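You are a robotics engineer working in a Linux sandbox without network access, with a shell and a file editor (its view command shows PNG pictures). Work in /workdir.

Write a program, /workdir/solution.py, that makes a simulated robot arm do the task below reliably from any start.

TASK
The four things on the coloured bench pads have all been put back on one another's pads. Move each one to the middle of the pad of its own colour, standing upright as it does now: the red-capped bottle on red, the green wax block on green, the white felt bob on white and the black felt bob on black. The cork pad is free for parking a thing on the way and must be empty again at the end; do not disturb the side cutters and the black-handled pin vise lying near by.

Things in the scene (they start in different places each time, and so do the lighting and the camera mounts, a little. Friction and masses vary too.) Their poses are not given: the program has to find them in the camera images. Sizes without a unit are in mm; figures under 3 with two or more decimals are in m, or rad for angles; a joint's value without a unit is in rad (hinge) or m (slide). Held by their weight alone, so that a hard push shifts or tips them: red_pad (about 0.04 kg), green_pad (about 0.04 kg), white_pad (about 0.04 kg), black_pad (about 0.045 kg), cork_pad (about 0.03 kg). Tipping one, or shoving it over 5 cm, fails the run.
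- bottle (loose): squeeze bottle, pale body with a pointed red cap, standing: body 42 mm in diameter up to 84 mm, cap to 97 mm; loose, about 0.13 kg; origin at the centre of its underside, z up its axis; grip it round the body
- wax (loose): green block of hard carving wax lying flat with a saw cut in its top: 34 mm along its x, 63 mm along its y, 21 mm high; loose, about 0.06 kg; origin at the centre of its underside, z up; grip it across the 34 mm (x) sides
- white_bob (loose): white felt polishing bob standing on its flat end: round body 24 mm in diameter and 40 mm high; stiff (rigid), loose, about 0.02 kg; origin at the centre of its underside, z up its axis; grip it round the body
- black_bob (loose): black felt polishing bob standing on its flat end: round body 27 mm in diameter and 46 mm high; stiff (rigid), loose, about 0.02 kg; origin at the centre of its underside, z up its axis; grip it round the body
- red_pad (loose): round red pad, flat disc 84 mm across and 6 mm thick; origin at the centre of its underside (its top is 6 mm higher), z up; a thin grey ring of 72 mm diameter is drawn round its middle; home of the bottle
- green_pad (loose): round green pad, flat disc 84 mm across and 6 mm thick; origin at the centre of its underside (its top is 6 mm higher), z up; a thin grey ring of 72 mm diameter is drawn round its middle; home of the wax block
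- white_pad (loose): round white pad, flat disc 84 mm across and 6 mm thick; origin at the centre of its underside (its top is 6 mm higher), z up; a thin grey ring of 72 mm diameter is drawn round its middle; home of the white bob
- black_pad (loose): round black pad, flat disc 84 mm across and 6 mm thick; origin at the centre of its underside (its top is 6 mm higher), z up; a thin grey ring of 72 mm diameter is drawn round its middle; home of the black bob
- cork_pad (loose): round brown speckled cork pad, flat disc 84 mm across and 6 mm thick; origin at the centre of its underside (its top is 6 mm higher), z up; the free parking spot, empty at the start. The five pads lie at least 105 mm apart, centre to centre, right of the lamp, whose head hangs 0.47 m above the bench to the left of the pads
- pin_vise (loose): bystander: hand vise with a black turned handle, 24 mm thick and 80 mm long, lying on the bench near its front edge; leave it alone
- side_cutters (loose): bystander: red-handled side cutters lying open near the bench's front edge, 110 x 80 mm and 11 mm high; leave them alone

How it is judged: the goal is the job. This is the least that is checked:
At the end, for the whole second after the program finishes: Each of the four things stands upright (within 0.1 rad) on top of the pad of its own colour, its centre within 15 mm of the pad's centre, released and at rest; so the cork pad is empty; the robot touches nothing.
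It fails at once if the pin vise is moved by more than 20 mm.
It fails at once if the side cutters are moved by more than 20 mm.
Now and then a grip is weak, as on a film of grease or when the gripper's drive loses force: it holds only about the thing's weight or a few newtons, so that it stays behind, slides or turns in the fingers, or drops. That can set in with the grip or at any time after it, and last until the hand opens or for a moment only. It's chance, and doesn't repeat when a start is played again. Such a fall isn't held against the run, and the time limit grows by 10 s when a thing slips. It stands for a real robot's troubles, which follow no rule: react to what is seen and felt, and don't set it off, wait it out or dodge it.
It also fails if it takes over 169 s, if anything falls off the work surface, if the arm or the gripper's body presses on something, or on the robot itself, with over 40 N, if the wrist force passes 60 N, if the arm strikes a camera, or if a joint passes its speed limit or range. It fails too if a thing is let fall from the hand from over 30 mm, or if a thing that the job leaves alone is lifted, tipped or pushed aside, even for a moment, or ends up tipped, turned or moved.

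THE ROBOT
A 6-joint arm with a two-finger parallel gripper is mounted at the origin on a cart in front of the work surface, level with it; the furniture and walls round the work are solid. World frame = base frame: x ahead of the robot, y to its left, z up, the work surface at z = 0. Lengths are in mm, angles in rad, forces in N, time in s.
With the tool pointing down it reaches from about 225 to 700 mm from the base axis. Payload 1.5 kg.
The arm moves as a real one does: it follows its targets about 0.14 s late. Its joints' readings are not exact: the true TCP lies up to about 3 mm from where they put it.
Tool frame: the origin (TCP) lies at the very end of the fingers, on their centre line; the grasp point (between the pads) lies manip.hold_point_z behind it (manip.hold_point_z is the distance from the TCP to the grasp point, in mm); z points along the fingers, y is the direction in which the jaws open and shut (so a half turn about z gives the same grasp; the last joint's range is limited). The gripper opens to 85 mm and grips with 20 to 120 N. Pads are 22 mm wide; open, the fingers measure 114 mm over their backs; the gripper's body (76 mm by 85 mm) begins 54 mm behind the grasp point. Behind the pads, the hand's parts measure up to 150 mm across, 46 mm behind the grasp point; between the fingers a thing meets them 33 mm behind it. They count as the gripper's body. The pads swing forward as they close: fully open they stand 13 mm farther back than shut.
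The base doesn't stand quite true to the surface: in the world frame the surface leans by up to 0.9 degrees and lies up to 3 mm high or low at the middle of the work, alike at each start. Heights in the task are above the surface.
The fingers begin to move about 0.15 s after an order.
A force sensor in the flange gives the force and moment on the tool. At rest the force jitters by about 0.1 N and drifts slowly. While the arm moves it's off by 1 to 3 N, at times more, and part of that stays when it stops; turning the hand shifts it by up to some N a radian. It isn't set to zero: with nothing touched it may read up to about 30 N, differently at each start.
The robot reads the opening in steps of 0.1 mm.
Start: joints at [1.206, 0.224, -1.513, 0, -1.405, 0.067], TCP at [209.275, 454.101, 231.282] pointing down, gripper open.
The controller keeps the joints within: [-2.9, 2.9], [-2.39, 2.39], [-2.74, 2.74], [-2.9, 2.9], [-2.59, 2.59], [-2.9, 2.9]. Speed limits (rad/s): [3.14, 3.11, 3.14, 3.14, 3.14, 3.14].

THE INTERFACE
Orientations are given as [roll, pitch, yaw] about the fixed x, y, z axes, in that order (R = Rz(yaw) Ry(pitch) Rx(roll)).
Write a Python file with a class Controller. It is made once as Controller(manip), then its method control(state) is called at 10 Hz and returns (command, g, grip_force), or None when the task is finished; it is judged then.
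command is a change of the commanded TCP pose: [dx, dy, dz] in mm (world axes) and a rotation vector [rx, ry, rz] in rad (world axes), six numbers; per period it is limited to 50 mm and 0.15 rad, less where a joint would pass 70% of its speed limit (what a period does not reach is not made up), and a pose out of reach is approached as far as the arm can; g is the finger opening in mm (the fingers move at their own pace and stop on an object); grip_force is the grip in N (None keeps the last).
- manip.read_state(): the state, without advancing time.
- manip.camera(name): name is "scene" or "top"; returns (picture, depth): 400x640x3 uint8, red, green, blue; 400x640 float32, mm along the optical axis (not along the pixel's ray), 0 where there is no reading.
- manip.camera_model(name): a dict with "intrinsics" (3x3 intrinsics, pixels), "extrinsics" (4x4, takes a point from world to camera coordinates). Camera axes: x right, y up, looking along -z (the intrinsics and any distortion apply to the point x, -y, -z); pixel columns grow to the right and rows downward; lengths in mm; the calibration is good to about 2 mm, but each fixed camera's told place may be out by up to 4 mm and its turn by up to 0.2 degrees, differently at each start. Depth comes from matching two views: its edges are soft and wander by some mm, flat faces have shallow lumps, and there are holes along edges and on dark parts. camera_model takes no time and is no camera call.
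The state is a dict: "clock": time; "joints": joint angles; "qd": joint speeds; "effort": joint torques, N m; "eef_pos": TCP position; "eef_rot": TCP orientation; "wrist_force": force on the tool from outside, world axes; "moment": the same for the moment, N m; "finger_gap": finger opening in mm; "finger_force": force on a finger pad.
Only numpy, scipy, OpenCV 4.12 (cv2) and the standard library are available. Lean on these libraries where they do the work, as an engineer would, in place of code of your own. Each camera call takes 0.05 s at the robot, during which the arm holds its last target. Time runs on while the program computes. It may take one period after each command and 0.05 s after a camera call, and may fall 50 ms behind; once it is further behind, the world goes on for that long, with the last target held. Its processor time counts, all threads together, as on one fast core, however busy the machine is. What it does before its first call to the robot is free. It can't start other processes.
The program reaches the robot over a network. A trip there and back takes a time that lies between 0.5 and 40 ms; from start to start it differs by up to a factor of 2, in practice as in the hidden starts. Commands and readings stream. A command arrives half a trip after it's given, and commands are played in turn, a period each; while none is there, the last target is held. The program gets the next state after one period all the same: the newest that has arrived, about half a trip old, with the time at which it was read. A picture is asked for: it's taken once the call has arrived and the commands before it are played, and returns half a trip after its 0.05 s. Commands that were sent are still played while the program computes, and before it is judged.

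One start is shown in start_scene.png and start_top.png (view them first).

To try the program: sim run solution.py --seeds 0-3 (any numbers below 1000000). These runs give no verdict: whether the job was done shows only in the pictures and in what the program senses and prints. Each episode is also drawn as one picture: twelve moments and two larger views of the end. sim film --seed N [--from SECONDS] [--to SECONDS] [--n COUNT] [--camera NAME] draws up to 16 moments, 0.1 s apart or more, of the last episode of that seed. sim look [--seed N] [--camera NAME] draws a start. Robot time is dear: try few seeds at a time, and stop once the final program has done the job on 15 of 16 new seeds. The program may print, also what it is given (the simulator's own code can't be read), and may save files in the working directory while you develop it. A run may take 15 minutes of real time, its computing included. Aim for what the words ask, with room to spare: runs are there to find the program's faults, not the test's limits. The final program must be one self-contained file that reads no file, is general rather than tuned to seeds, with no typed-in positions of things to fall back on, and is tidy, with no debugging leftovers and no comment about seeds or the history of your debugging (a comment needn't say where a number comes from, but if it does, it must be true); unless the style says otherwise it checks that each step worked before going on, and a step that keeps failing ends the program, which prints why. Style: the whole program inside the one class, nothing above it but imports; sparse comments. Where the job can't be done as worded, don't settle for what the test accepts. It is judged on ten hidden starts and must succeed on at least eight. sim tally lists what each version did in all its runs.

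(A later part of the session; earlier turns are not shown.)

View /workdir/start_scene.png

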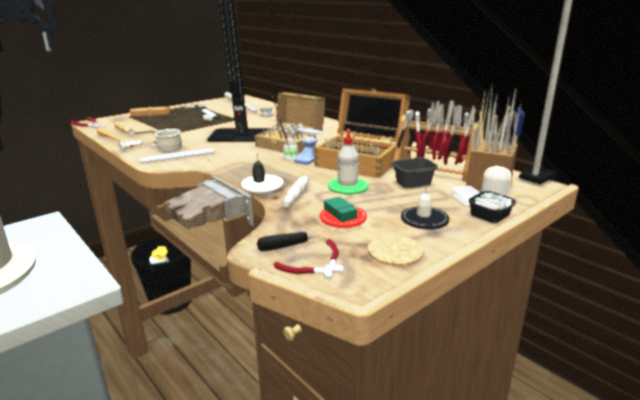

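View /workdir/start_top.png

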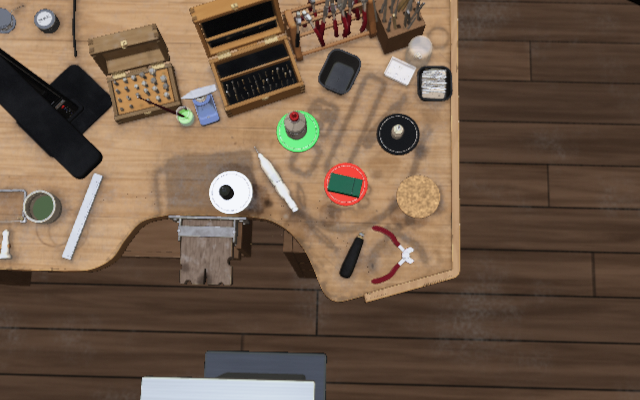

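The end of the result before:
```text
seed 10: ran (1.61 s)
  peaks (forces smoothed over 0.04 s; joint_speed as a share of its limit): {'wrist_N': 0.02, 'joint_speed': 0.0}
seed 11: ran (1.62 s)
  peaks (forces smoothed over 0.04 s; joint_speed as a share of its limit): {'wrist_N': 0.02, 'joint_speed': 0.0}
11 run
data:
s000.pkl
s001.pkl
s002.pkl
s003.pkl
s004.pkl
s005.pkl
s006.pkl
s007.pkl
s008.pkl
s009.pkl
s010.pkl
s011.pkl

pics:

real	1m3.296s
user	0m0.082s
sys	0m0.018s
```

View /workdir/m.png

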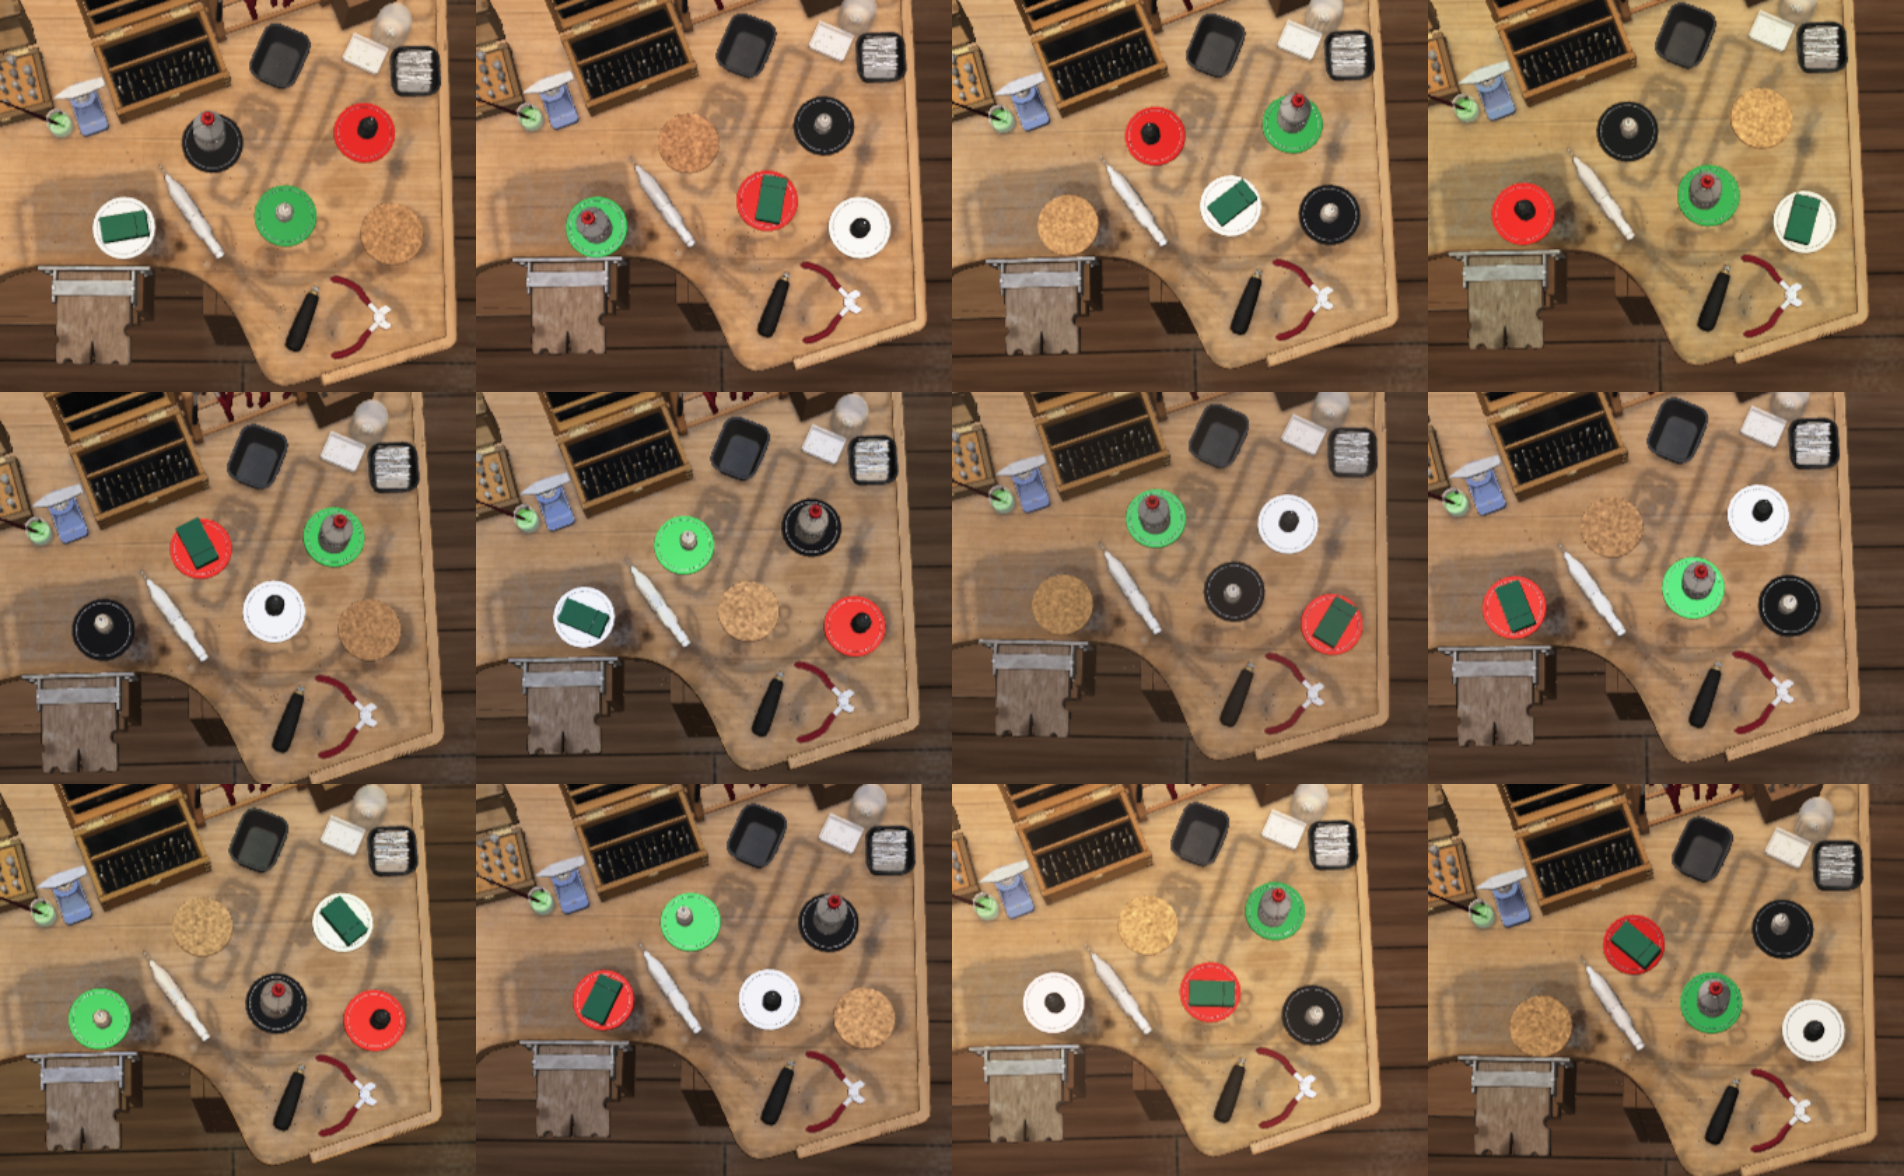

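```bash
cd /workdir; cat > u.py <<'E'
import pickle,glob,cv2,numpy as np
def load(k): return pickle.load(open('data/s%03d.pkl'%k,'rb'))
def cloud(depth,M):
    K=M['intrinsics'];T=np.linalg.inv(M['extrinsics'])
    v,u=np.mgrid[:400,:640]
    p=np.stack([(u-K[0,2])/K[0,0]*depth,-(v-K[1,2])/K[1,1]*depth,-depth],-1)
    P=p@T[:3,:3].T+T[:3,3]
    P[depth<=0]=np.nan
    return P
def proj(P,M):
    p=P@M['extrinsics'][:3,:3].T+M['extrinsics'][:3,3];K=M['intrinsics']
    return np.stack([K[0,0]*p[...,0]/-p[...,2]+K[0,2],K[1,1]*p[...,1]/p[...,2]+K[1,2]],-1)
E
cat > v2.py <<'E'
from u import *
d=load(0)
out=[]
for c,sl in (('top',np.s_[40:320,150:490]),('scene',np.s_[60:340,220:560])):
    P=cloud(d[c][0][1],d[c+'_model'])
    print(np.linalg.inv(d[c+'_model']['extrinsics'])[:3,3], d[c+'_model'].keys())
    z=P[...,2]
    row=[d[c][0][0][sl][...,::-1]]
    for lo,hi in((-10,15),(-10,110)):
        im=cv2.applyColorMap(np.uint8(np.clip(np.nan_to_num((z-lo)/(hi-lo)),0,1)*255),cv2.COLORMAP_TURBO); im[np.isnan(z)]=255
        row.append(im[sl])
    out.append(np.hstack(row))
    a=np.array([x[1] for x in d[c]])[:,sl[0],sl[1]];ok=(a>0).all(0);print(np.median(a.std(0)[ok]))
cv2.imwrite('m.png',cv2.resize(np.vstack(out),None,fx=2,fy=2,interpolation=cv2.INTER_NEAREST))
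E
python3 v2.py
```

View /workdir/m.png

```text
[ 287.9398411  -140.07097577 1334.84283688] dict_keys(['intrinsics', 'extrinsics'])
2.3294375
[   5.08709494 -769.6160797   360.40684339] dict_keys(['intrinsics', 'extrinsics'])
1.6671425
```

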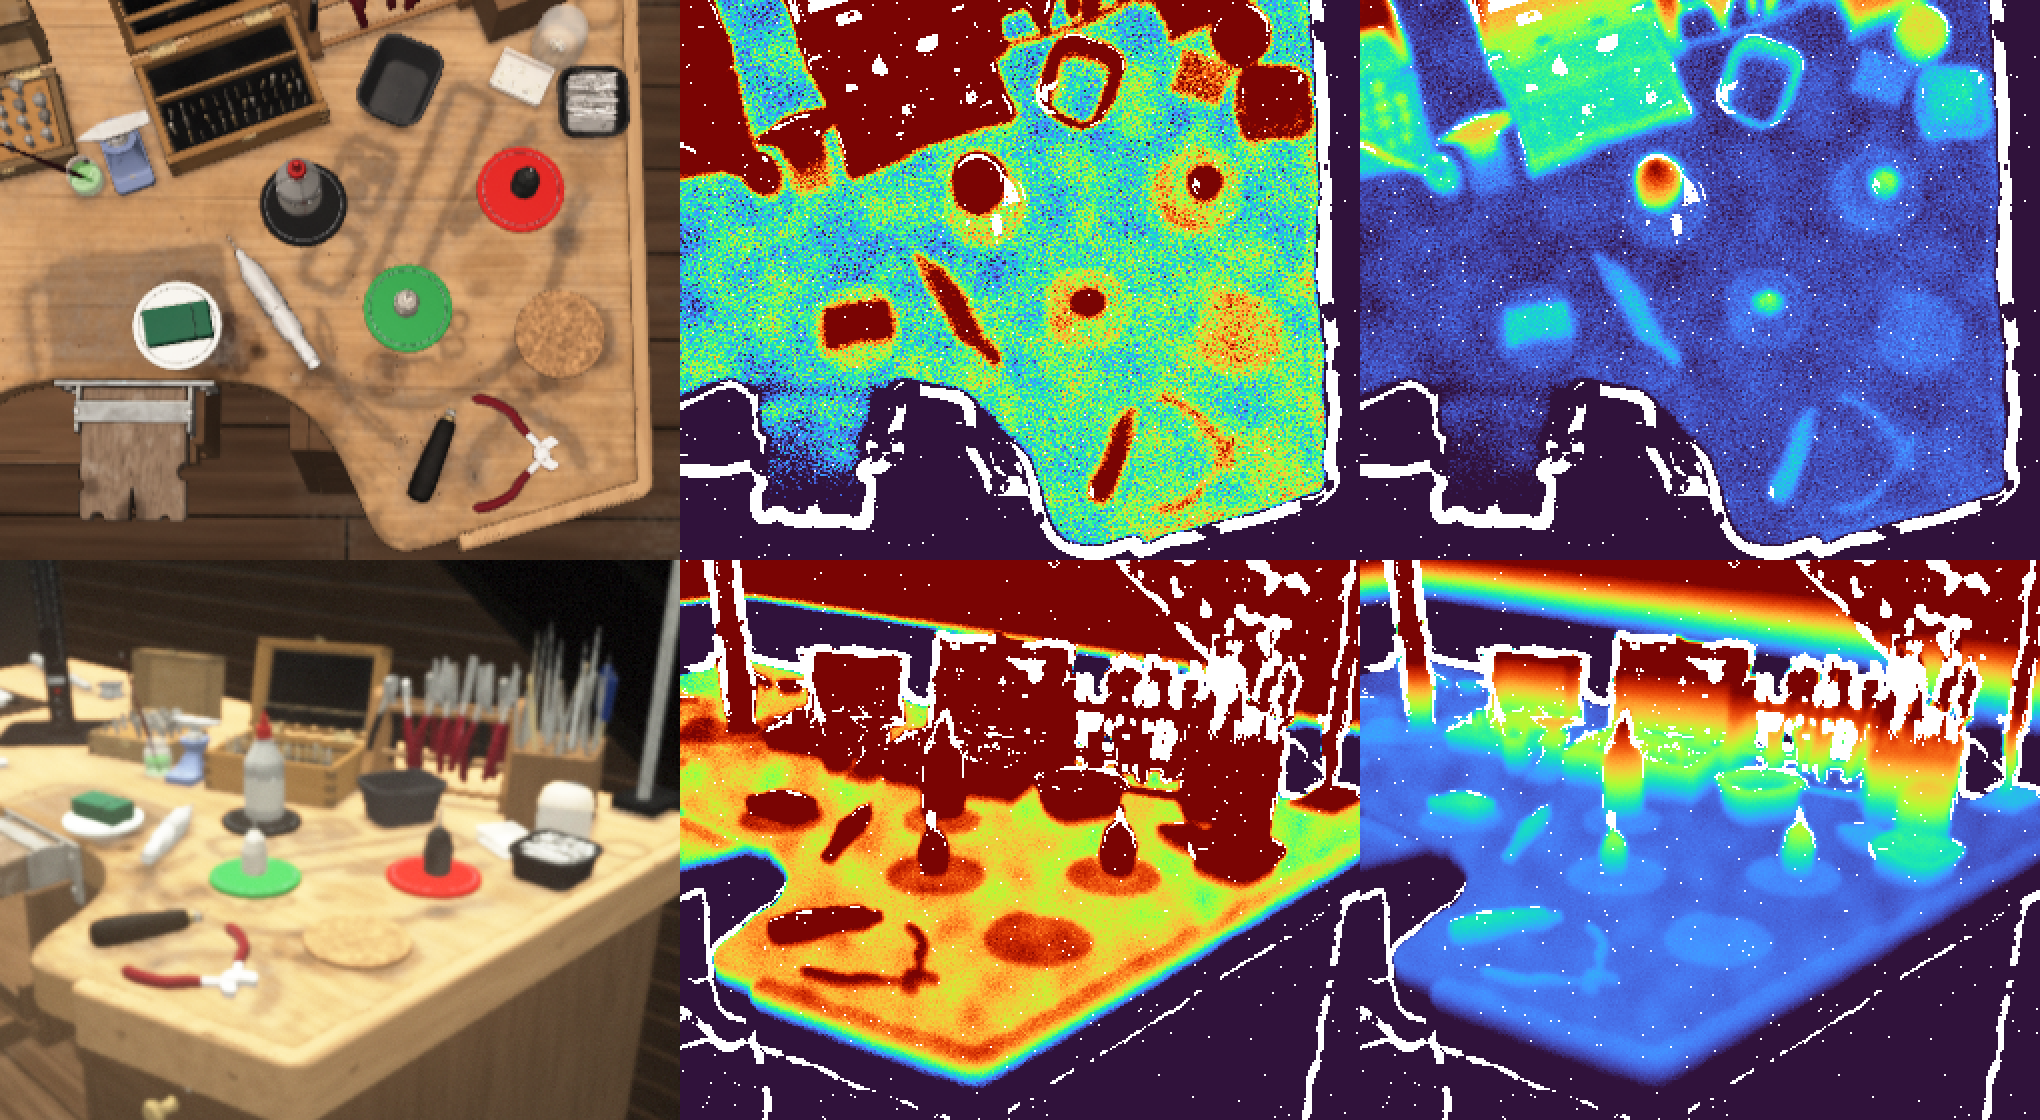

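```bash
cd /workdir; cat > v3.py <<'E'
from u import *
import matplotlib; matplotlib.use('Agg'); import matplotlib.pyplot as plt
E
python3 v3.py; cat > v3.py <<'E'
from u import *
H=np.full((500,700),-50.)
for k in range(1):
  d=load(k)
  for c in ('top',):
    a=np.array([x[1] for x in d[c]]);dep=np.where((a>0).all(0),a.mean(0),0)
    P=cloud(dep,d[c+'_model']).reshape(-1,3);P=P[np.isfinite(P[:,0])]
    i=((950-P[:,0])/2).astype(int);j=((750-P[:,1])/2).astype(int);ok=(i>=0)&(i<500)&(j>=0)&(j<700)
    np.maximum.at(H,(i[ok],j[ok]),P[ok,2])
H=cv2.dilate(H,np.ones((2,2)))
im=cv2.applyColorMap(np.uint8(np.clip((H+10)/260,0,1)*255),cv2.COLORMAP_TURBO);im[H>260]=np.uint8(np.clip(H[H>260]/600*255,0,255))[:,None]
im=cv2.resize(im,None,fx=2,fy=2,interpolation=0)
for x in range(0,1000,100): cv2.line(im,(0,950-x),(1400,950-x),(255,255,255));cv2.putText(im,str(x),(0,950-x),0,.5,(255,255,255))
for y in range(-600,800,100): cv2.line(im,(750-y,0),(750-y,1000),(255,255,255));cv2.putText(im,str(y),(750-y,15),0,.5,(255,255,255))
cv2.imwrite('m.png',im)
o=[]
for k in (0,1,4):
  d=load(k)
  s=np.mean([x[0] for x in d['scene']],0).astype(np.uint8)[130:270,230:470,::-1]
  t=np.mean([x[0] for x in d['top']],0).astype(np.uint8)[90:230,210:450,::-1]
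  o.append(np.hstack([s,t]))
cv2.imwrite('m2.png',cv2.resize(np.vstack(o),None,fx=4,fy=4,interpolation=cv2.INTER_CUBIC))
E
python3 v3.py
```

View /workdir/m.png

View /workdir/m2.png

```text
Traceback (most recent call last):
  File "/workdir/v3.py", line 2, in <module>
    import matplotlib; matplotlib.use('Agg'); import matplotlib.pyplot as plt
    ^^^^^^^^^^^^^^^^^
ModuleNotFoundError: No module named 'matplotlib'
```

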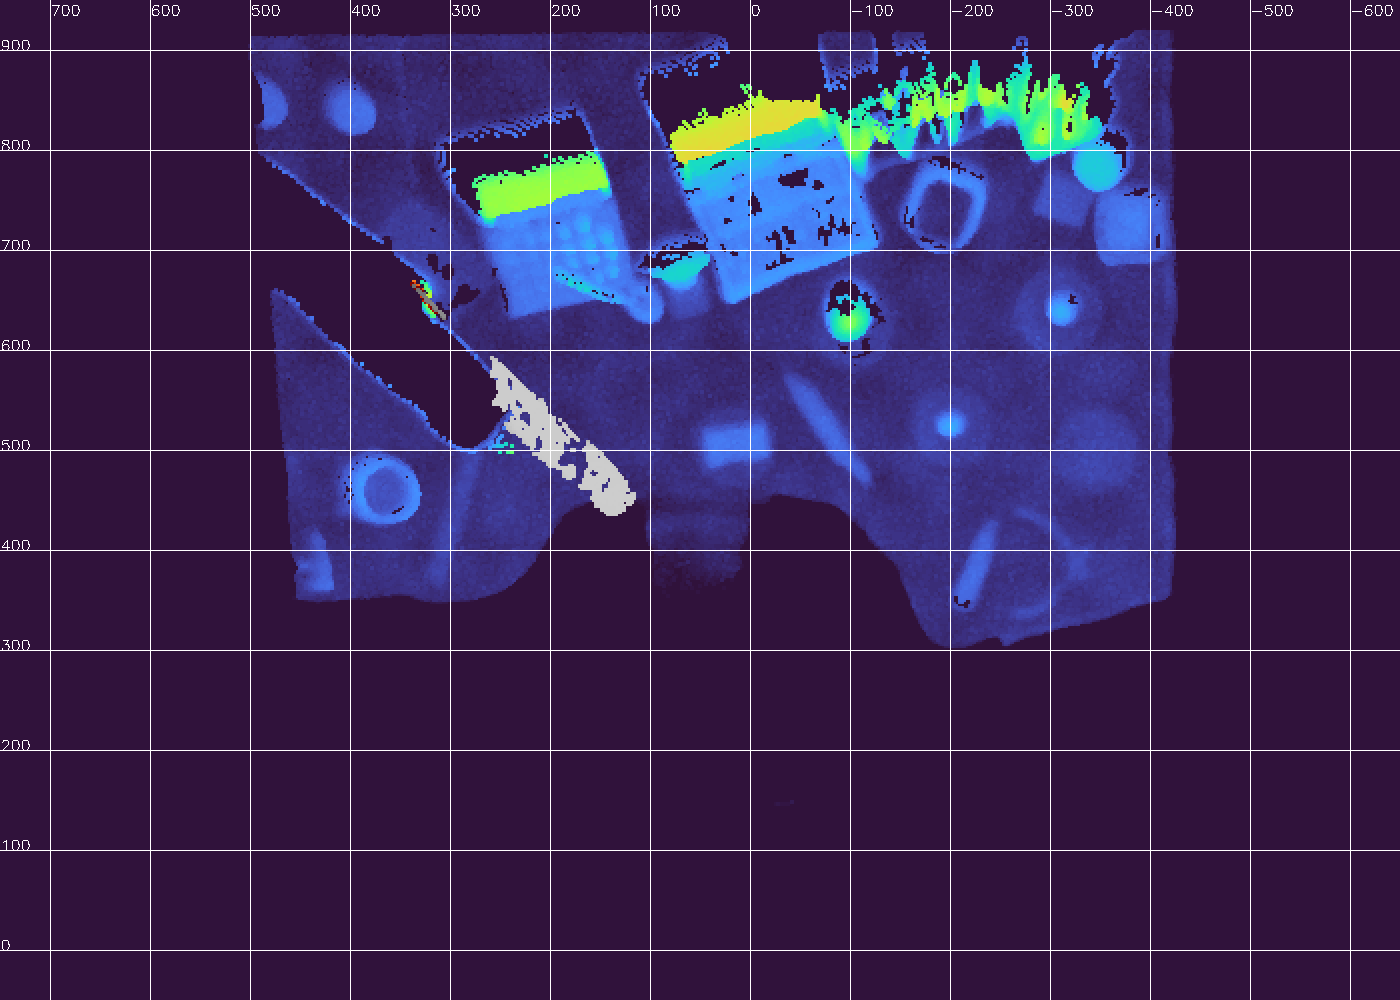

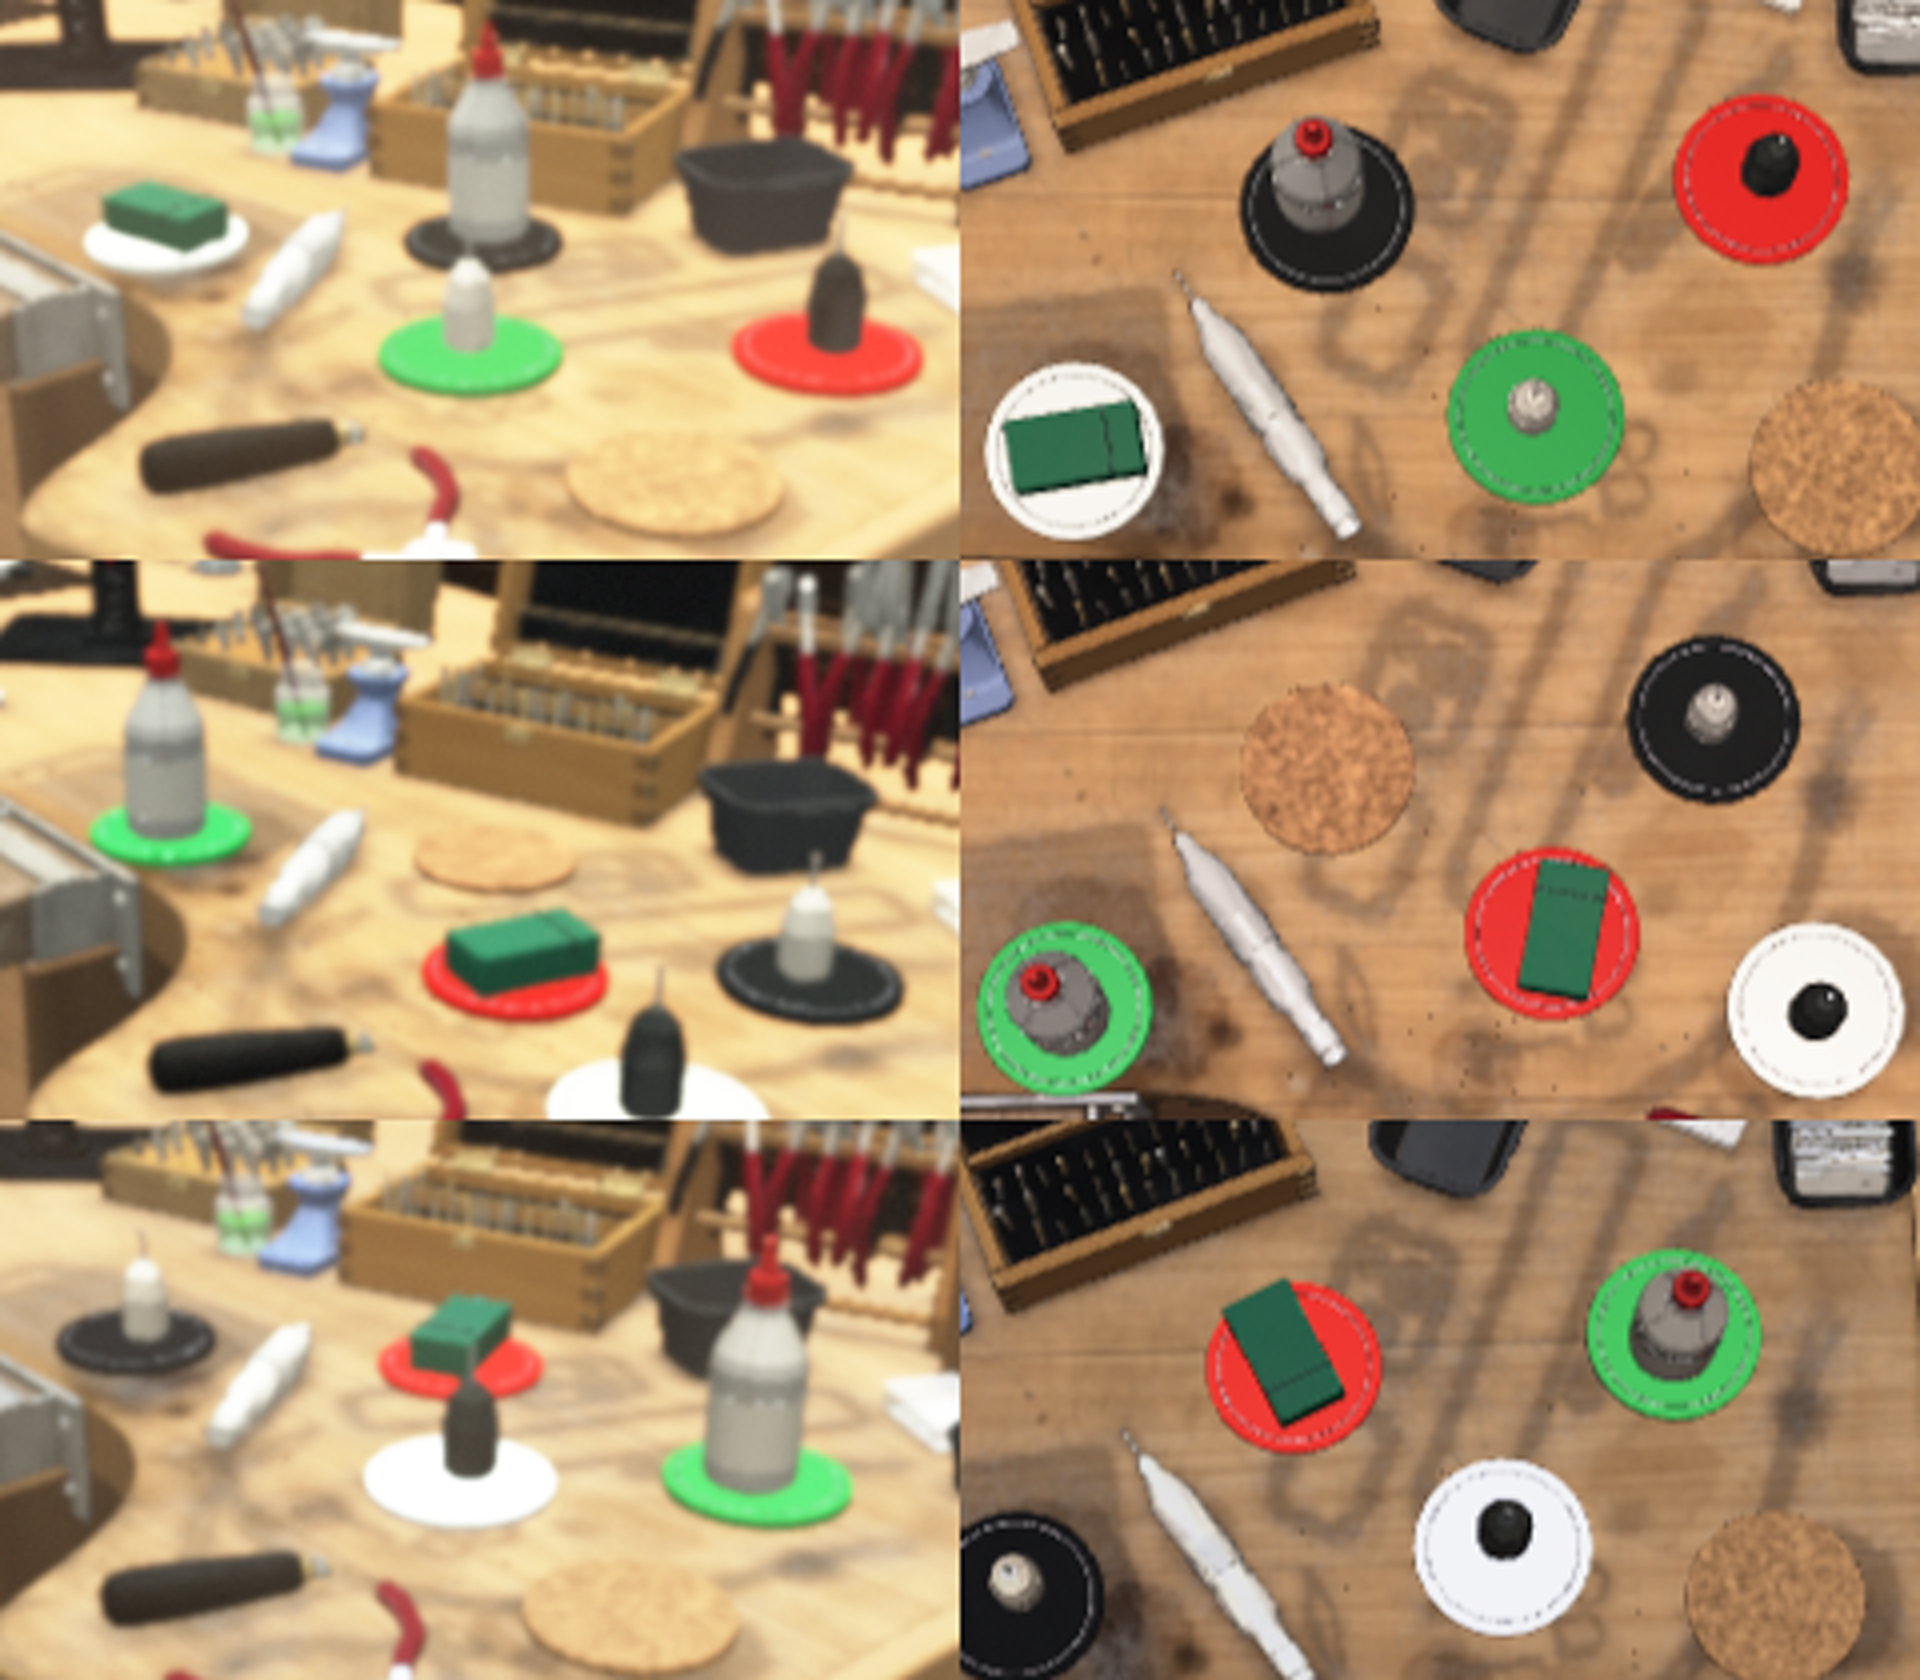

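```bash
cd /workdir; cat > probe2.py <<'E'
import numpy as np, pickle
from scipy.spatial.transform import Rotation as Ro
class Controller:
    def __init__(s, manip):
        s.m=manip; s.g=None; s.log=[]; s.pics=[]; s.gap=85
    def control(s, st):
        s.st=st
        if s.g is None:
            s.p=np.array(st['eef_pos']); s.R=Ro.from_euler('xyz',st['eef_rot']); s.g=s.run()
        s.log.append((st,s.p.copy(),s.R.as_rotvec(),s.gap))
        c=next(s.g,None)
        if c is None: pickle.dump((s.log,s.pics),open('data/kin.pkl','wb')); return None
        return c,s.gap,40
    def ori(s,yaw,tilt=0,roll=0):
        return Ro.from_euler('z',yaw)*Ro.from_euler('y',-tilt)*Ro.from_euler('x',np.pi+roll)
    def move(s,p,R,v=250,wait=5):
        p0,R0=s.p.copy(),s.R; p=np.array(p,float); w=(R*R0.inv()).as_rotvec()
        n=int(max(np.linalg.norm(p-p0)/v,np.linalg.norm(w)/0.8)*15)+3
        for i in range(1,n+1):
            a=.5-.5*np.cos(np.pi*i/n); q=p0+a*(p-p0); Q=Ro.from_rotvec(a*w)*R0
            c=np.r_[q-s.p,(Q*s.R.inv()).as_rotvec()]; s.p,s.R=q,Q
            yield c
        for i in range(wait): yield np.zeros(6)
        print(round(s.st['clock'],1),p.round(),np.round(s.st['eef_pos']-p,1),np.round(s.st['joints'],2),np.round(s.st['wrist_force'],1),s.st['finger_gap'])
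    def snap(s): s.pics.append((s.st,{c:(s.m.camera(c),s.m.camera_model(c)) for c in('top','scene')}))
    def run(s):
        pol=lambda r,a,z:[r*np.cos(a),r*np.sin(a),z]
        yield from s.move(pol(340,.9,200),s.ori(.9))
        yield from s.move(pol(330,.3,200),s.ori(.3))
        yield from s.move(pol(330,-.4,200),s.ori(-.4)); s.snap()
        s.gap=0
        yield from s.move(pol(400,-.4,200),s.ori(-.4,.7),wait=10); s.snap()
        yield from s.move(pol(450,-.4,200),s.ori(-.4,0,.7)); s.snap()
        yield from s.move(pol(450,-.4,200),s.ori(.6,0,-.5)); s.snap()
        s.gap=85
        yield from s.move(pol(450,-.4,200),s.ori(-.4,-.6)); s.snap()
        yield from s.move(pol(600,-.5,170),s.ori(-.5)); s.snap()
        yield from s.move(pol(680,-.5,170),s.ori(-.5),v=80)
        yield from s.move(pol(760,-.5,170),s.ori(-.5),v=40); s.snap()
E
sim run probe2.py --seeds 1; ls pics
cat > v4.py <<'E'
from u import *
def ortho(im,M):
    X,Y=np.meshgrid(np.arange(760,300,-1.),np.arange(400,-450,-1.),indexing='ij')
    uv=proj(np.stack([X,Y,0*X],-1),M).astype(np.float32)
    return cv2.remap(im,uv[...,0],uv[...,1],1)
for c in('top','scene'):
  ref=None;res=[]
  for k in range(12):
    d=load(k);M=d[c+'_model'];im=np.mean([x[0] for x in d[c]],0).astype(np.float32)
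    o=ortho(im,M); g=o.mean(2); g=g/cv2.GaussianBlur(g+1,(0,0),15)
    if ref is None: ref=g
    r=[]
    for x,y,h in ((520,-80,45),(385,-270,60)):
        i,j=760-x,400-y
        m=cv2.matchTemplate(g[i-h-18:i+h+18,j-h-18:j+h+18],ref[i-h:i+h,j-h:j+h],cv2.TM_CCOEFF_NORMED)
        m=cv2.resize(m,None,fx=4,fy=4,interpolation=cv2.INTER_CUBIC)
        a=np.unravel_index(m.argmax(),m.shape); r+=[18-(a[0]-1.5)/4,18-(a[1]-1.5)/4]
    a=np.array([x[1] for x in d[c]]);dep=np.where((a>0).all(0),a.mean(0),0)
    P=cloud(dep,M).reshape(-1,3);P=P[(abs(P[:,2])<20)&(P[:,0]>330)&(P[:,0]<720)&(abs(P[:,1]+100)<300)]
    A=np.c_[np.ones(len(P)),(P[:,0]-550)/1000,(P[:,1]+150)/1000];ok=np.ones(len(P),bool)
    for t in (8,5,4,3,3,3): w=np.linalg.lstsq(A[ok],P[ok,2],rcond=None)[0];ok=abs(A@w-P[:,2])<t
    res.append(r+list(w))
  res=np.array(res);res[:,:4]-=res[:,:4].mean(0);print(c);print(res.round(1));print(res.mean(0).round(1),res.std(0).round(1))
E
python3 v4.py
```

```text
seed 1: ran (27.83 s)
  peaks (forces smoothed over 0.04 s; joint_speed as a share of its limit): {'wrist_N': 0.63, 'joint_speed': 0.3}
  printed:
    1.9 [211. 266. 200.] [0.  0.4 0.4] [ 1.   -0.21 -2.02  0.   -1.33  0.1 ] [-0.2 -6.4 -2.5] 84.966
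    3.8 [315.  98. 200.] [-0.1  0.5  0.5] [ 0.4  -0.24 -2.05  0.   -1.33  0.1 ] [-4.3 -6.5 -3.1] 84.966
    5.9 [ 304. -129.  200.] [0.  0.6 0.5] [-0.3  -0.24 -2.05  0.   -1.33  0.1 ] [-8.9 -4.3 -2.5] 84.966
    8.6 [ 368. -156.  200.] [0.1 0.2 0.6] [-0.24 -0.63 -2.49 -0.19 -0.59  0.28] [-10.8  -3.7  -5.4] 0.0
    11.3 [ 414. -175.  200.] [0.1 0.3 0.6] [-0.77  0.28 -1.63  0.65 -1.53 -0.49] [-9.3 -6.1 -8. ] 0.0
    15.0 [ 414. -175.  200.] [0.2 0.2 0.6] [-0.08 -0.19 -2.15 -0.49 -0.91 -0.43] [-4.2 -4.7 -0.2] 0.0
    18.4 [ 414. -175.  200.] [0.1 0.3 0.7] [-0.35  0.62 -1.17  0.03 -1.94  0.06] [-5.6 -6.  -1.5] 84.966
    20.4 [ 527. -288.  170.] [0.3 0.3 0.6] [-0.44  0.54 -1.25  0.   -1.36  0.06] [-8.8 -3.7 -3.1] 84.966
    22.7 [ 597. -326.  170.] [0.1 0.3 0.7] [-0.45  0.79 -0.86 -0.   -1.49  0.05] [-9.  -3.9 -2.4] 84.966
    26.4 [ 667. -364.  170.] [-4.8  2.7 -0.8] [-0.46  1.29  0.   -0.   -1.85  0.04] [-9.  -4.2 -2.7] 84.966
seed 1 drawn, picture: /workdir/pics/film_13_1.png
1 run
film_13_1.png
top
[[ 3.5  0.2  2.7 -0.2 -0.9 -4.8 -4. ]
 [-0.2 -3.8  0.5 -4.  -2.1 -5.9 -6.4]
 [ 3.5  1.5  3.7  0.3  2.4 -3.4 -1.5]
 [-2.5  3.7 -2.5  4.3 -3.7 -4.9 -1.4]
 [-3.2  2.5 -3.3  3.3 -5.1 -5.1 -3.1]
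 [ 0.5 -0.5  0.2  0.3  0.  -5.9 -3.6]
 [-0.5 -0.5  0.2 -0.7 -1.3 -5.9 -5.3]
 [-1.2 -0.8 -0.8 -1.   3.6 -5.4 -4.3]
 [-0.2 -2.8 -0.3 -3.  -0.2 -4.  -3.2]
 [ 4.8  0.2  4.5  0.3  1.8 -2.6 -5.1]
 [ 0.8  1.2  0.5  1.5  1.9 -5.3  0.8]
 [-5.2 -0.8 -5.5 -1.2  0.6 -4.4 -4.4]]
[ 0.   0.  -0.  -0.  -0.2 -4.8 -3.4] [2.8 2.  2.7 2.2 2.4 1.  1.9]
scene
[[ 4.7  3.8  3.   1.8  5.8 -8.4  1.3]
 [-2.3 -2.2 -1.8 -1.9  1.  -4.6 -4.6]
 [-3.3  2.1 -2.8  0.6  1.2 -4.7  0.9]
 [-0.  -4.9  0.2 -2.9  4.  -4.6 -0.4]
 [-4.  -2.4 -3.3 -1.7  3.7 -6.5 -3.7]
 [-1.3 -0.2 -0.5  0.3  3.7 -6.9 -3. ]
 [ 5.   7.8  3.5  5.3  6.1 -4.4 -0.1]
 [-0.  -2.2  0.5 -1.2  2.8 -3.6 -1.7]
 [ 2.  -3.9  2.5 -3.7  2.2 -5.9 -5.7]
 [-0.3  3.1 -0.8  2.1  6.4 -4.8  1.2]
 [ 6.   4.8  4.2  4.3  6.4 -3.9 -0.6]
 [-6.3 -5.9 -4.5 -2.9  1.3 -9.4 -2.5]]
[-0.   0.   0.   0.   3.7 -5.7 -1.6] [3.6 4.1 2.7 2.8 2.  1.7 2.2]
```

View /workdir/pics/film_13_1.png

```bash
cd /workdir; cat > v5.py <<'E'
from u import *
from scipy.spatial.transform import Rotation as Ro
from scipy.optimize import least_squares
log,pics=pickle.load(open('data/kin.pkl','rb'))
rows=[]
for st,p in pics:
    r=[]
    for c in('top','scene'):
        im=p[c][0][0][...,::-1].copy();uv=proj(np.array(st['eef_pos']),p[c][1]);cv2.circle(im,tuple(int(round(a)) for a in uv),2,(0,0,255),-1);r.append(im)
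    rows.append(np.hstack(r))
cv2.imwrite('m.png',np.vstack([rows[i] for i in (0,1,2,6)]))
Q=np.array([l[0]['joints'] for l in log]);P=np.array([l[0]['eef_pos'] for l in log]);Rs=Ro.from_euler('xyz',[l[0]['eef_rot'] for l in log])
def fk(q,L):
    R=Ro.identity(len(q));p=np.zeros((len(q),3))
    for i,(ax,s) in enumerate((('z',1),('y',1),('y',-1),('z',1),('y',-1),('z',1))):
        R=R*Ro.from_euler(ax,s*q[:,i]);p=p+R.apply(L[i])
    return p,R
def mk(x): return np.array([[0,0,x[0]],[0,x[1],x[2]],[0,0,x[3]],[0,x[4],0],[0,0,0],[0,0,x[5]]])
r=least_squares(lambda x:(fk(Q,mk(x))[0]-P).ravel(),[100,0,400,400,0,250]);print(r.x,np.abs(r.fun).max())
print((fk(Q,mk(r.x))[1].inv()*Rs).as_rotvec()[::40].round(3))
for l in log[0:22]+log[50:85]: print(round(l[0]['clock'],2),(l[0]['eef_pos']-l[1]).round(1),np.round(l[0]['wrist_force'],1),l[0]['finger_gap'],l[0]['finger_force'],l[3])
E
python3 v5.py
```

View /workdir/m.png

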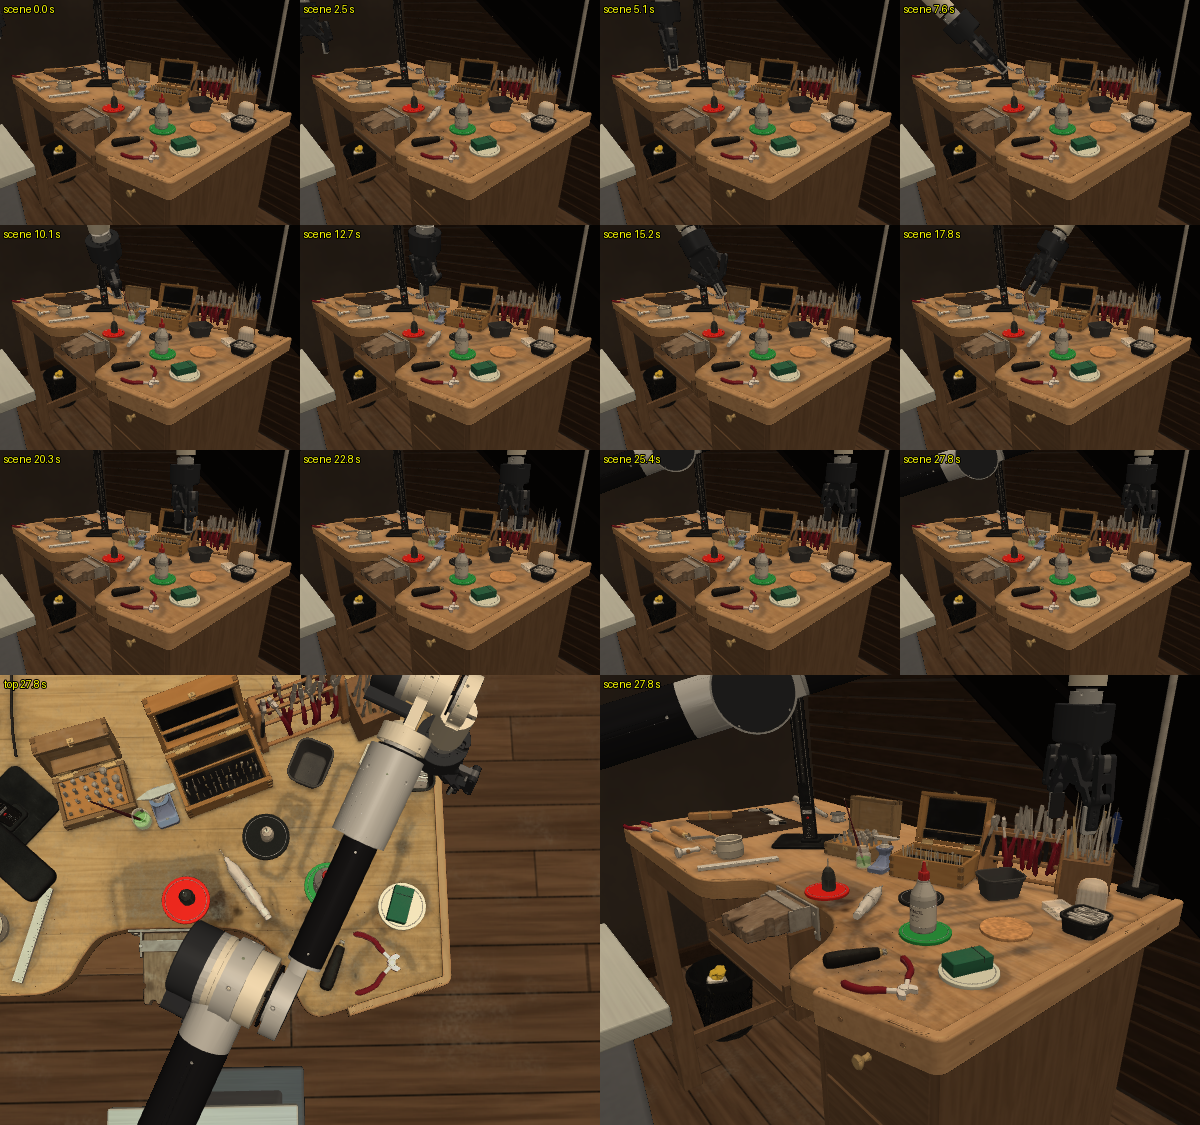

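```text
[261.58  12.6  357.35 425.45 -45.9  308.35] 4.547473508864641e-13
[[-0.    -0.     3.142]
 [ 0.     0.     3.142]
 [ 0.    -0.     3.142]
 [ 0.     0.     3.142]
 [ 0.     0.     3.142]
 [ 0.     0.     3.142]
 [ 0.    -0.     3.142]]
0.0 [0. 0. 0.] [ 0.8 -6.  -2.6] 85.37400000000001 0.0 85
0.1 [-0.   2.3  0.4] [ 1.  -6.  -2.6] 85.37400000000001 0.0 85
0.2 [-0.3  8.8  1.8] [ 1.  -5.1 -2.5] 84.966 0.0 85
0.3 [-0.8 14.2  2.7] [ 0.8 -4.7 -2.2] 84.966 0.0 85
0.4 [-0.9 18.4  3.3] [ 1.  -5.5 -1.4] 84.966 0.0 85
0.5 [-0.8 22.5  4.2] [ 0.5 -4.2 -1.7] 84.966 0.0 85
0.6 [-0.7 25.7  4.8] [ 0.7 -5.  -2.7] 84.966 0.0 85
0.7 [-0.7 27.5  5.2] [ 0.8 -5.9 -4.1] 84.966 0.0 85
0.8 [-0.7 28.   5.4] [-0.1 -6.7 -2.4] 84.966 0.0 85
0.9 [-0.6 27.2  5.4] [ 0.1 -5.5 -2.5] 84.966 0.0 85
1.0 [-0.6 24.9  5.1] [-0.1 -6.8 -1.3] 84.966 0.0 85
1.1 [-0.6 21.5  4.6] [-1.4 -6.4 -2.9] 84.966 0.0 85
1.2 [-0.5 17.1  3.9] [-0.3 -6.5 -3. ] 84.966 0.0 85
1.3 [-0.5 11.8  3.1] [-0.9 -6.6 -1.1] 84.966 0.0 85
1.4 [-0.2  6.   2. ] [ 0.1 -6.7 -2.7] 84.966 0.0 85
1.5 [-0.   2.   1.2] [-0.5 -6.9 -2.6] 84.966 0.0 85
1.6 [0.1 0.9 0.9] [-0.5 -6.1 -2.8] 84.966 0.0 85
1.7 [0.1 0.6 0.7] [-0.4 -6.3 -2.6] 84.966 0.0 85
1.8 [0.  0.5 0.5] [-0.5 -6.3 -2.2] 84.966 0.0 85
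1.9 [0.  0.4 0.4] [-0.2 -6.4 -2.5] 84.966 0.0 85
2.0 [-1.1  2.3  0.5] [-0.6 -6.2 -2.4] 84.966 0.0 85
2.1 [-3.7  6.8  0.6] [-0.8 -5.9 -2.7] 84.966 0.0 85
5.0 [ 0.1 24.2  0.3] [-9.  -6.3 -1.7] 84.966 0.0 85
5.1 [-1.  20.7  0.3] [-7.8 -4.4 -2.7] 84.966 0.0 85
5.2 [-1.9 16.4  0.4] [-8.6 -4.7 -2.4] 84.966 0.0 85
5.3 [-2.1 11.3  0.3] [-8.9 -5.6 -2.1] 84.966 0.0 85
5.4 [-1.7  5.7  0.4] [-8.8 -5.5 -2.9] 84.966 0.0 85
5.5 [-1.1  1.9  0.5] [-8.7 -5.  -2.6] 84.966 0.0 85
5.6 [-0.6  0.8  0.5] [-8.9 -4.1 -2.7] 84.966 0.0 85
5.7 [-0.3  0.7  0.5] [-8.9 -4.4 -2.7] 84.966 0.0 85
5.8 [-0.1  0.6  0.5] [-8.8 -4.4 -2.5] 84.966 0.0 85
5.9 [0.  0.6 0.5] [-8.9 -4.3 -2.5] 84.966 0.0 85
6.11 [-0.3  0.7  0.5] [-9.2 -4.  -2.5] 84.966 0.0 0
6.21 [-0.5  0.8  0.6] [-9.4 -4.  -2.6] 79.458 0.0 0
6.31 [-0.5  0.5  1.4] [-8.7 -4.5 -2.9] 65.79 0.0 0
6.41 [-3.2  0.8  0.9] [-9.  -3.8 -2.2] 51.102000000000004 0.0 0
6.51 [-5.3  0.6  0.8] [-8.7 -4.7 -3. ] 35.598 0.0 0
6.61 [-6.4  0.7  1. ] [-9.7 -4.1 -3.8] 19.686 0.0 0
6.71 [-7.2  0.9  1. ] [-11.2  -5.7  -1.9] 4.182 0.0 0
6.81 [-7.7  1.1  1. ] [-10.   -3.2  -4.8] 0.0 0.0 0
6.91 [-7.9  1.1  1.1] [-11.1  -3.9  -4.6] 0.0 0.0 0
7.01 [-7.8  0.9  1.2] [-11.2  -4.   -4.5] 0.0 0.0 0
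7.11 [-7.4  0.7  1.3] [-11.3  -2.1  -4. ] 0.0 0.0 0
7.21 [-6.7  0.3  1.4] [-11.5  -3.8  -5.5] 0.0 0.0 0
7.31 [-5.8 -0.1  1.5] [-11.7  -4.1  -4.9] 0.0 0.0 0
7.41 [-4.6 -0.6  1.5] [-11.5  -4.2  -5.2] 0.0 0.0 0
7.51 [-3.3 -1.1  1.5] [-11.4  -4.   -5.1] 0.0 0.0 0
7.61 [-1.8 -1.6  1.5] [-11.3  -3.4  -6.3] 0.0 0.0 0
7.71 [-0.6 -1.3  1.2] [-10.8  -3.5  -5.8] 0.0 0.0 0
7.81 [-0.1 -0.8  1.1] [-10.9  -3.4  -5.4] 0.0 0.0 0
7.91 [ 0.2 -0.4  1. ] [-10.8  -3.8  -5.6] 0.0 0.0 0
8.01 [ 0.2 -0.1  0.8] [-10.9  -3.7  -5.5] 0.0 0.0 0
8.11 [0.2 0.1 0.7] [-10.8  -3.9  -5.6] 0.0 0.0 0
8.21 [0.2 0.2 0.7] [-10.9  -3.7  -5.7] 0.0 0.0 0
8.31 [0.2 0.2 0.6] [-10.9  -3.6  -5.3] 0.0 0.0 0
8.41 [0.2 0.2 0.6] [-10.9  -3.7  -5.5] 0.0 0.0 0
8.51 [0.2 0.2 0.6] [-10.9  -3.9  -5.3] 0.0 0.0 0
```

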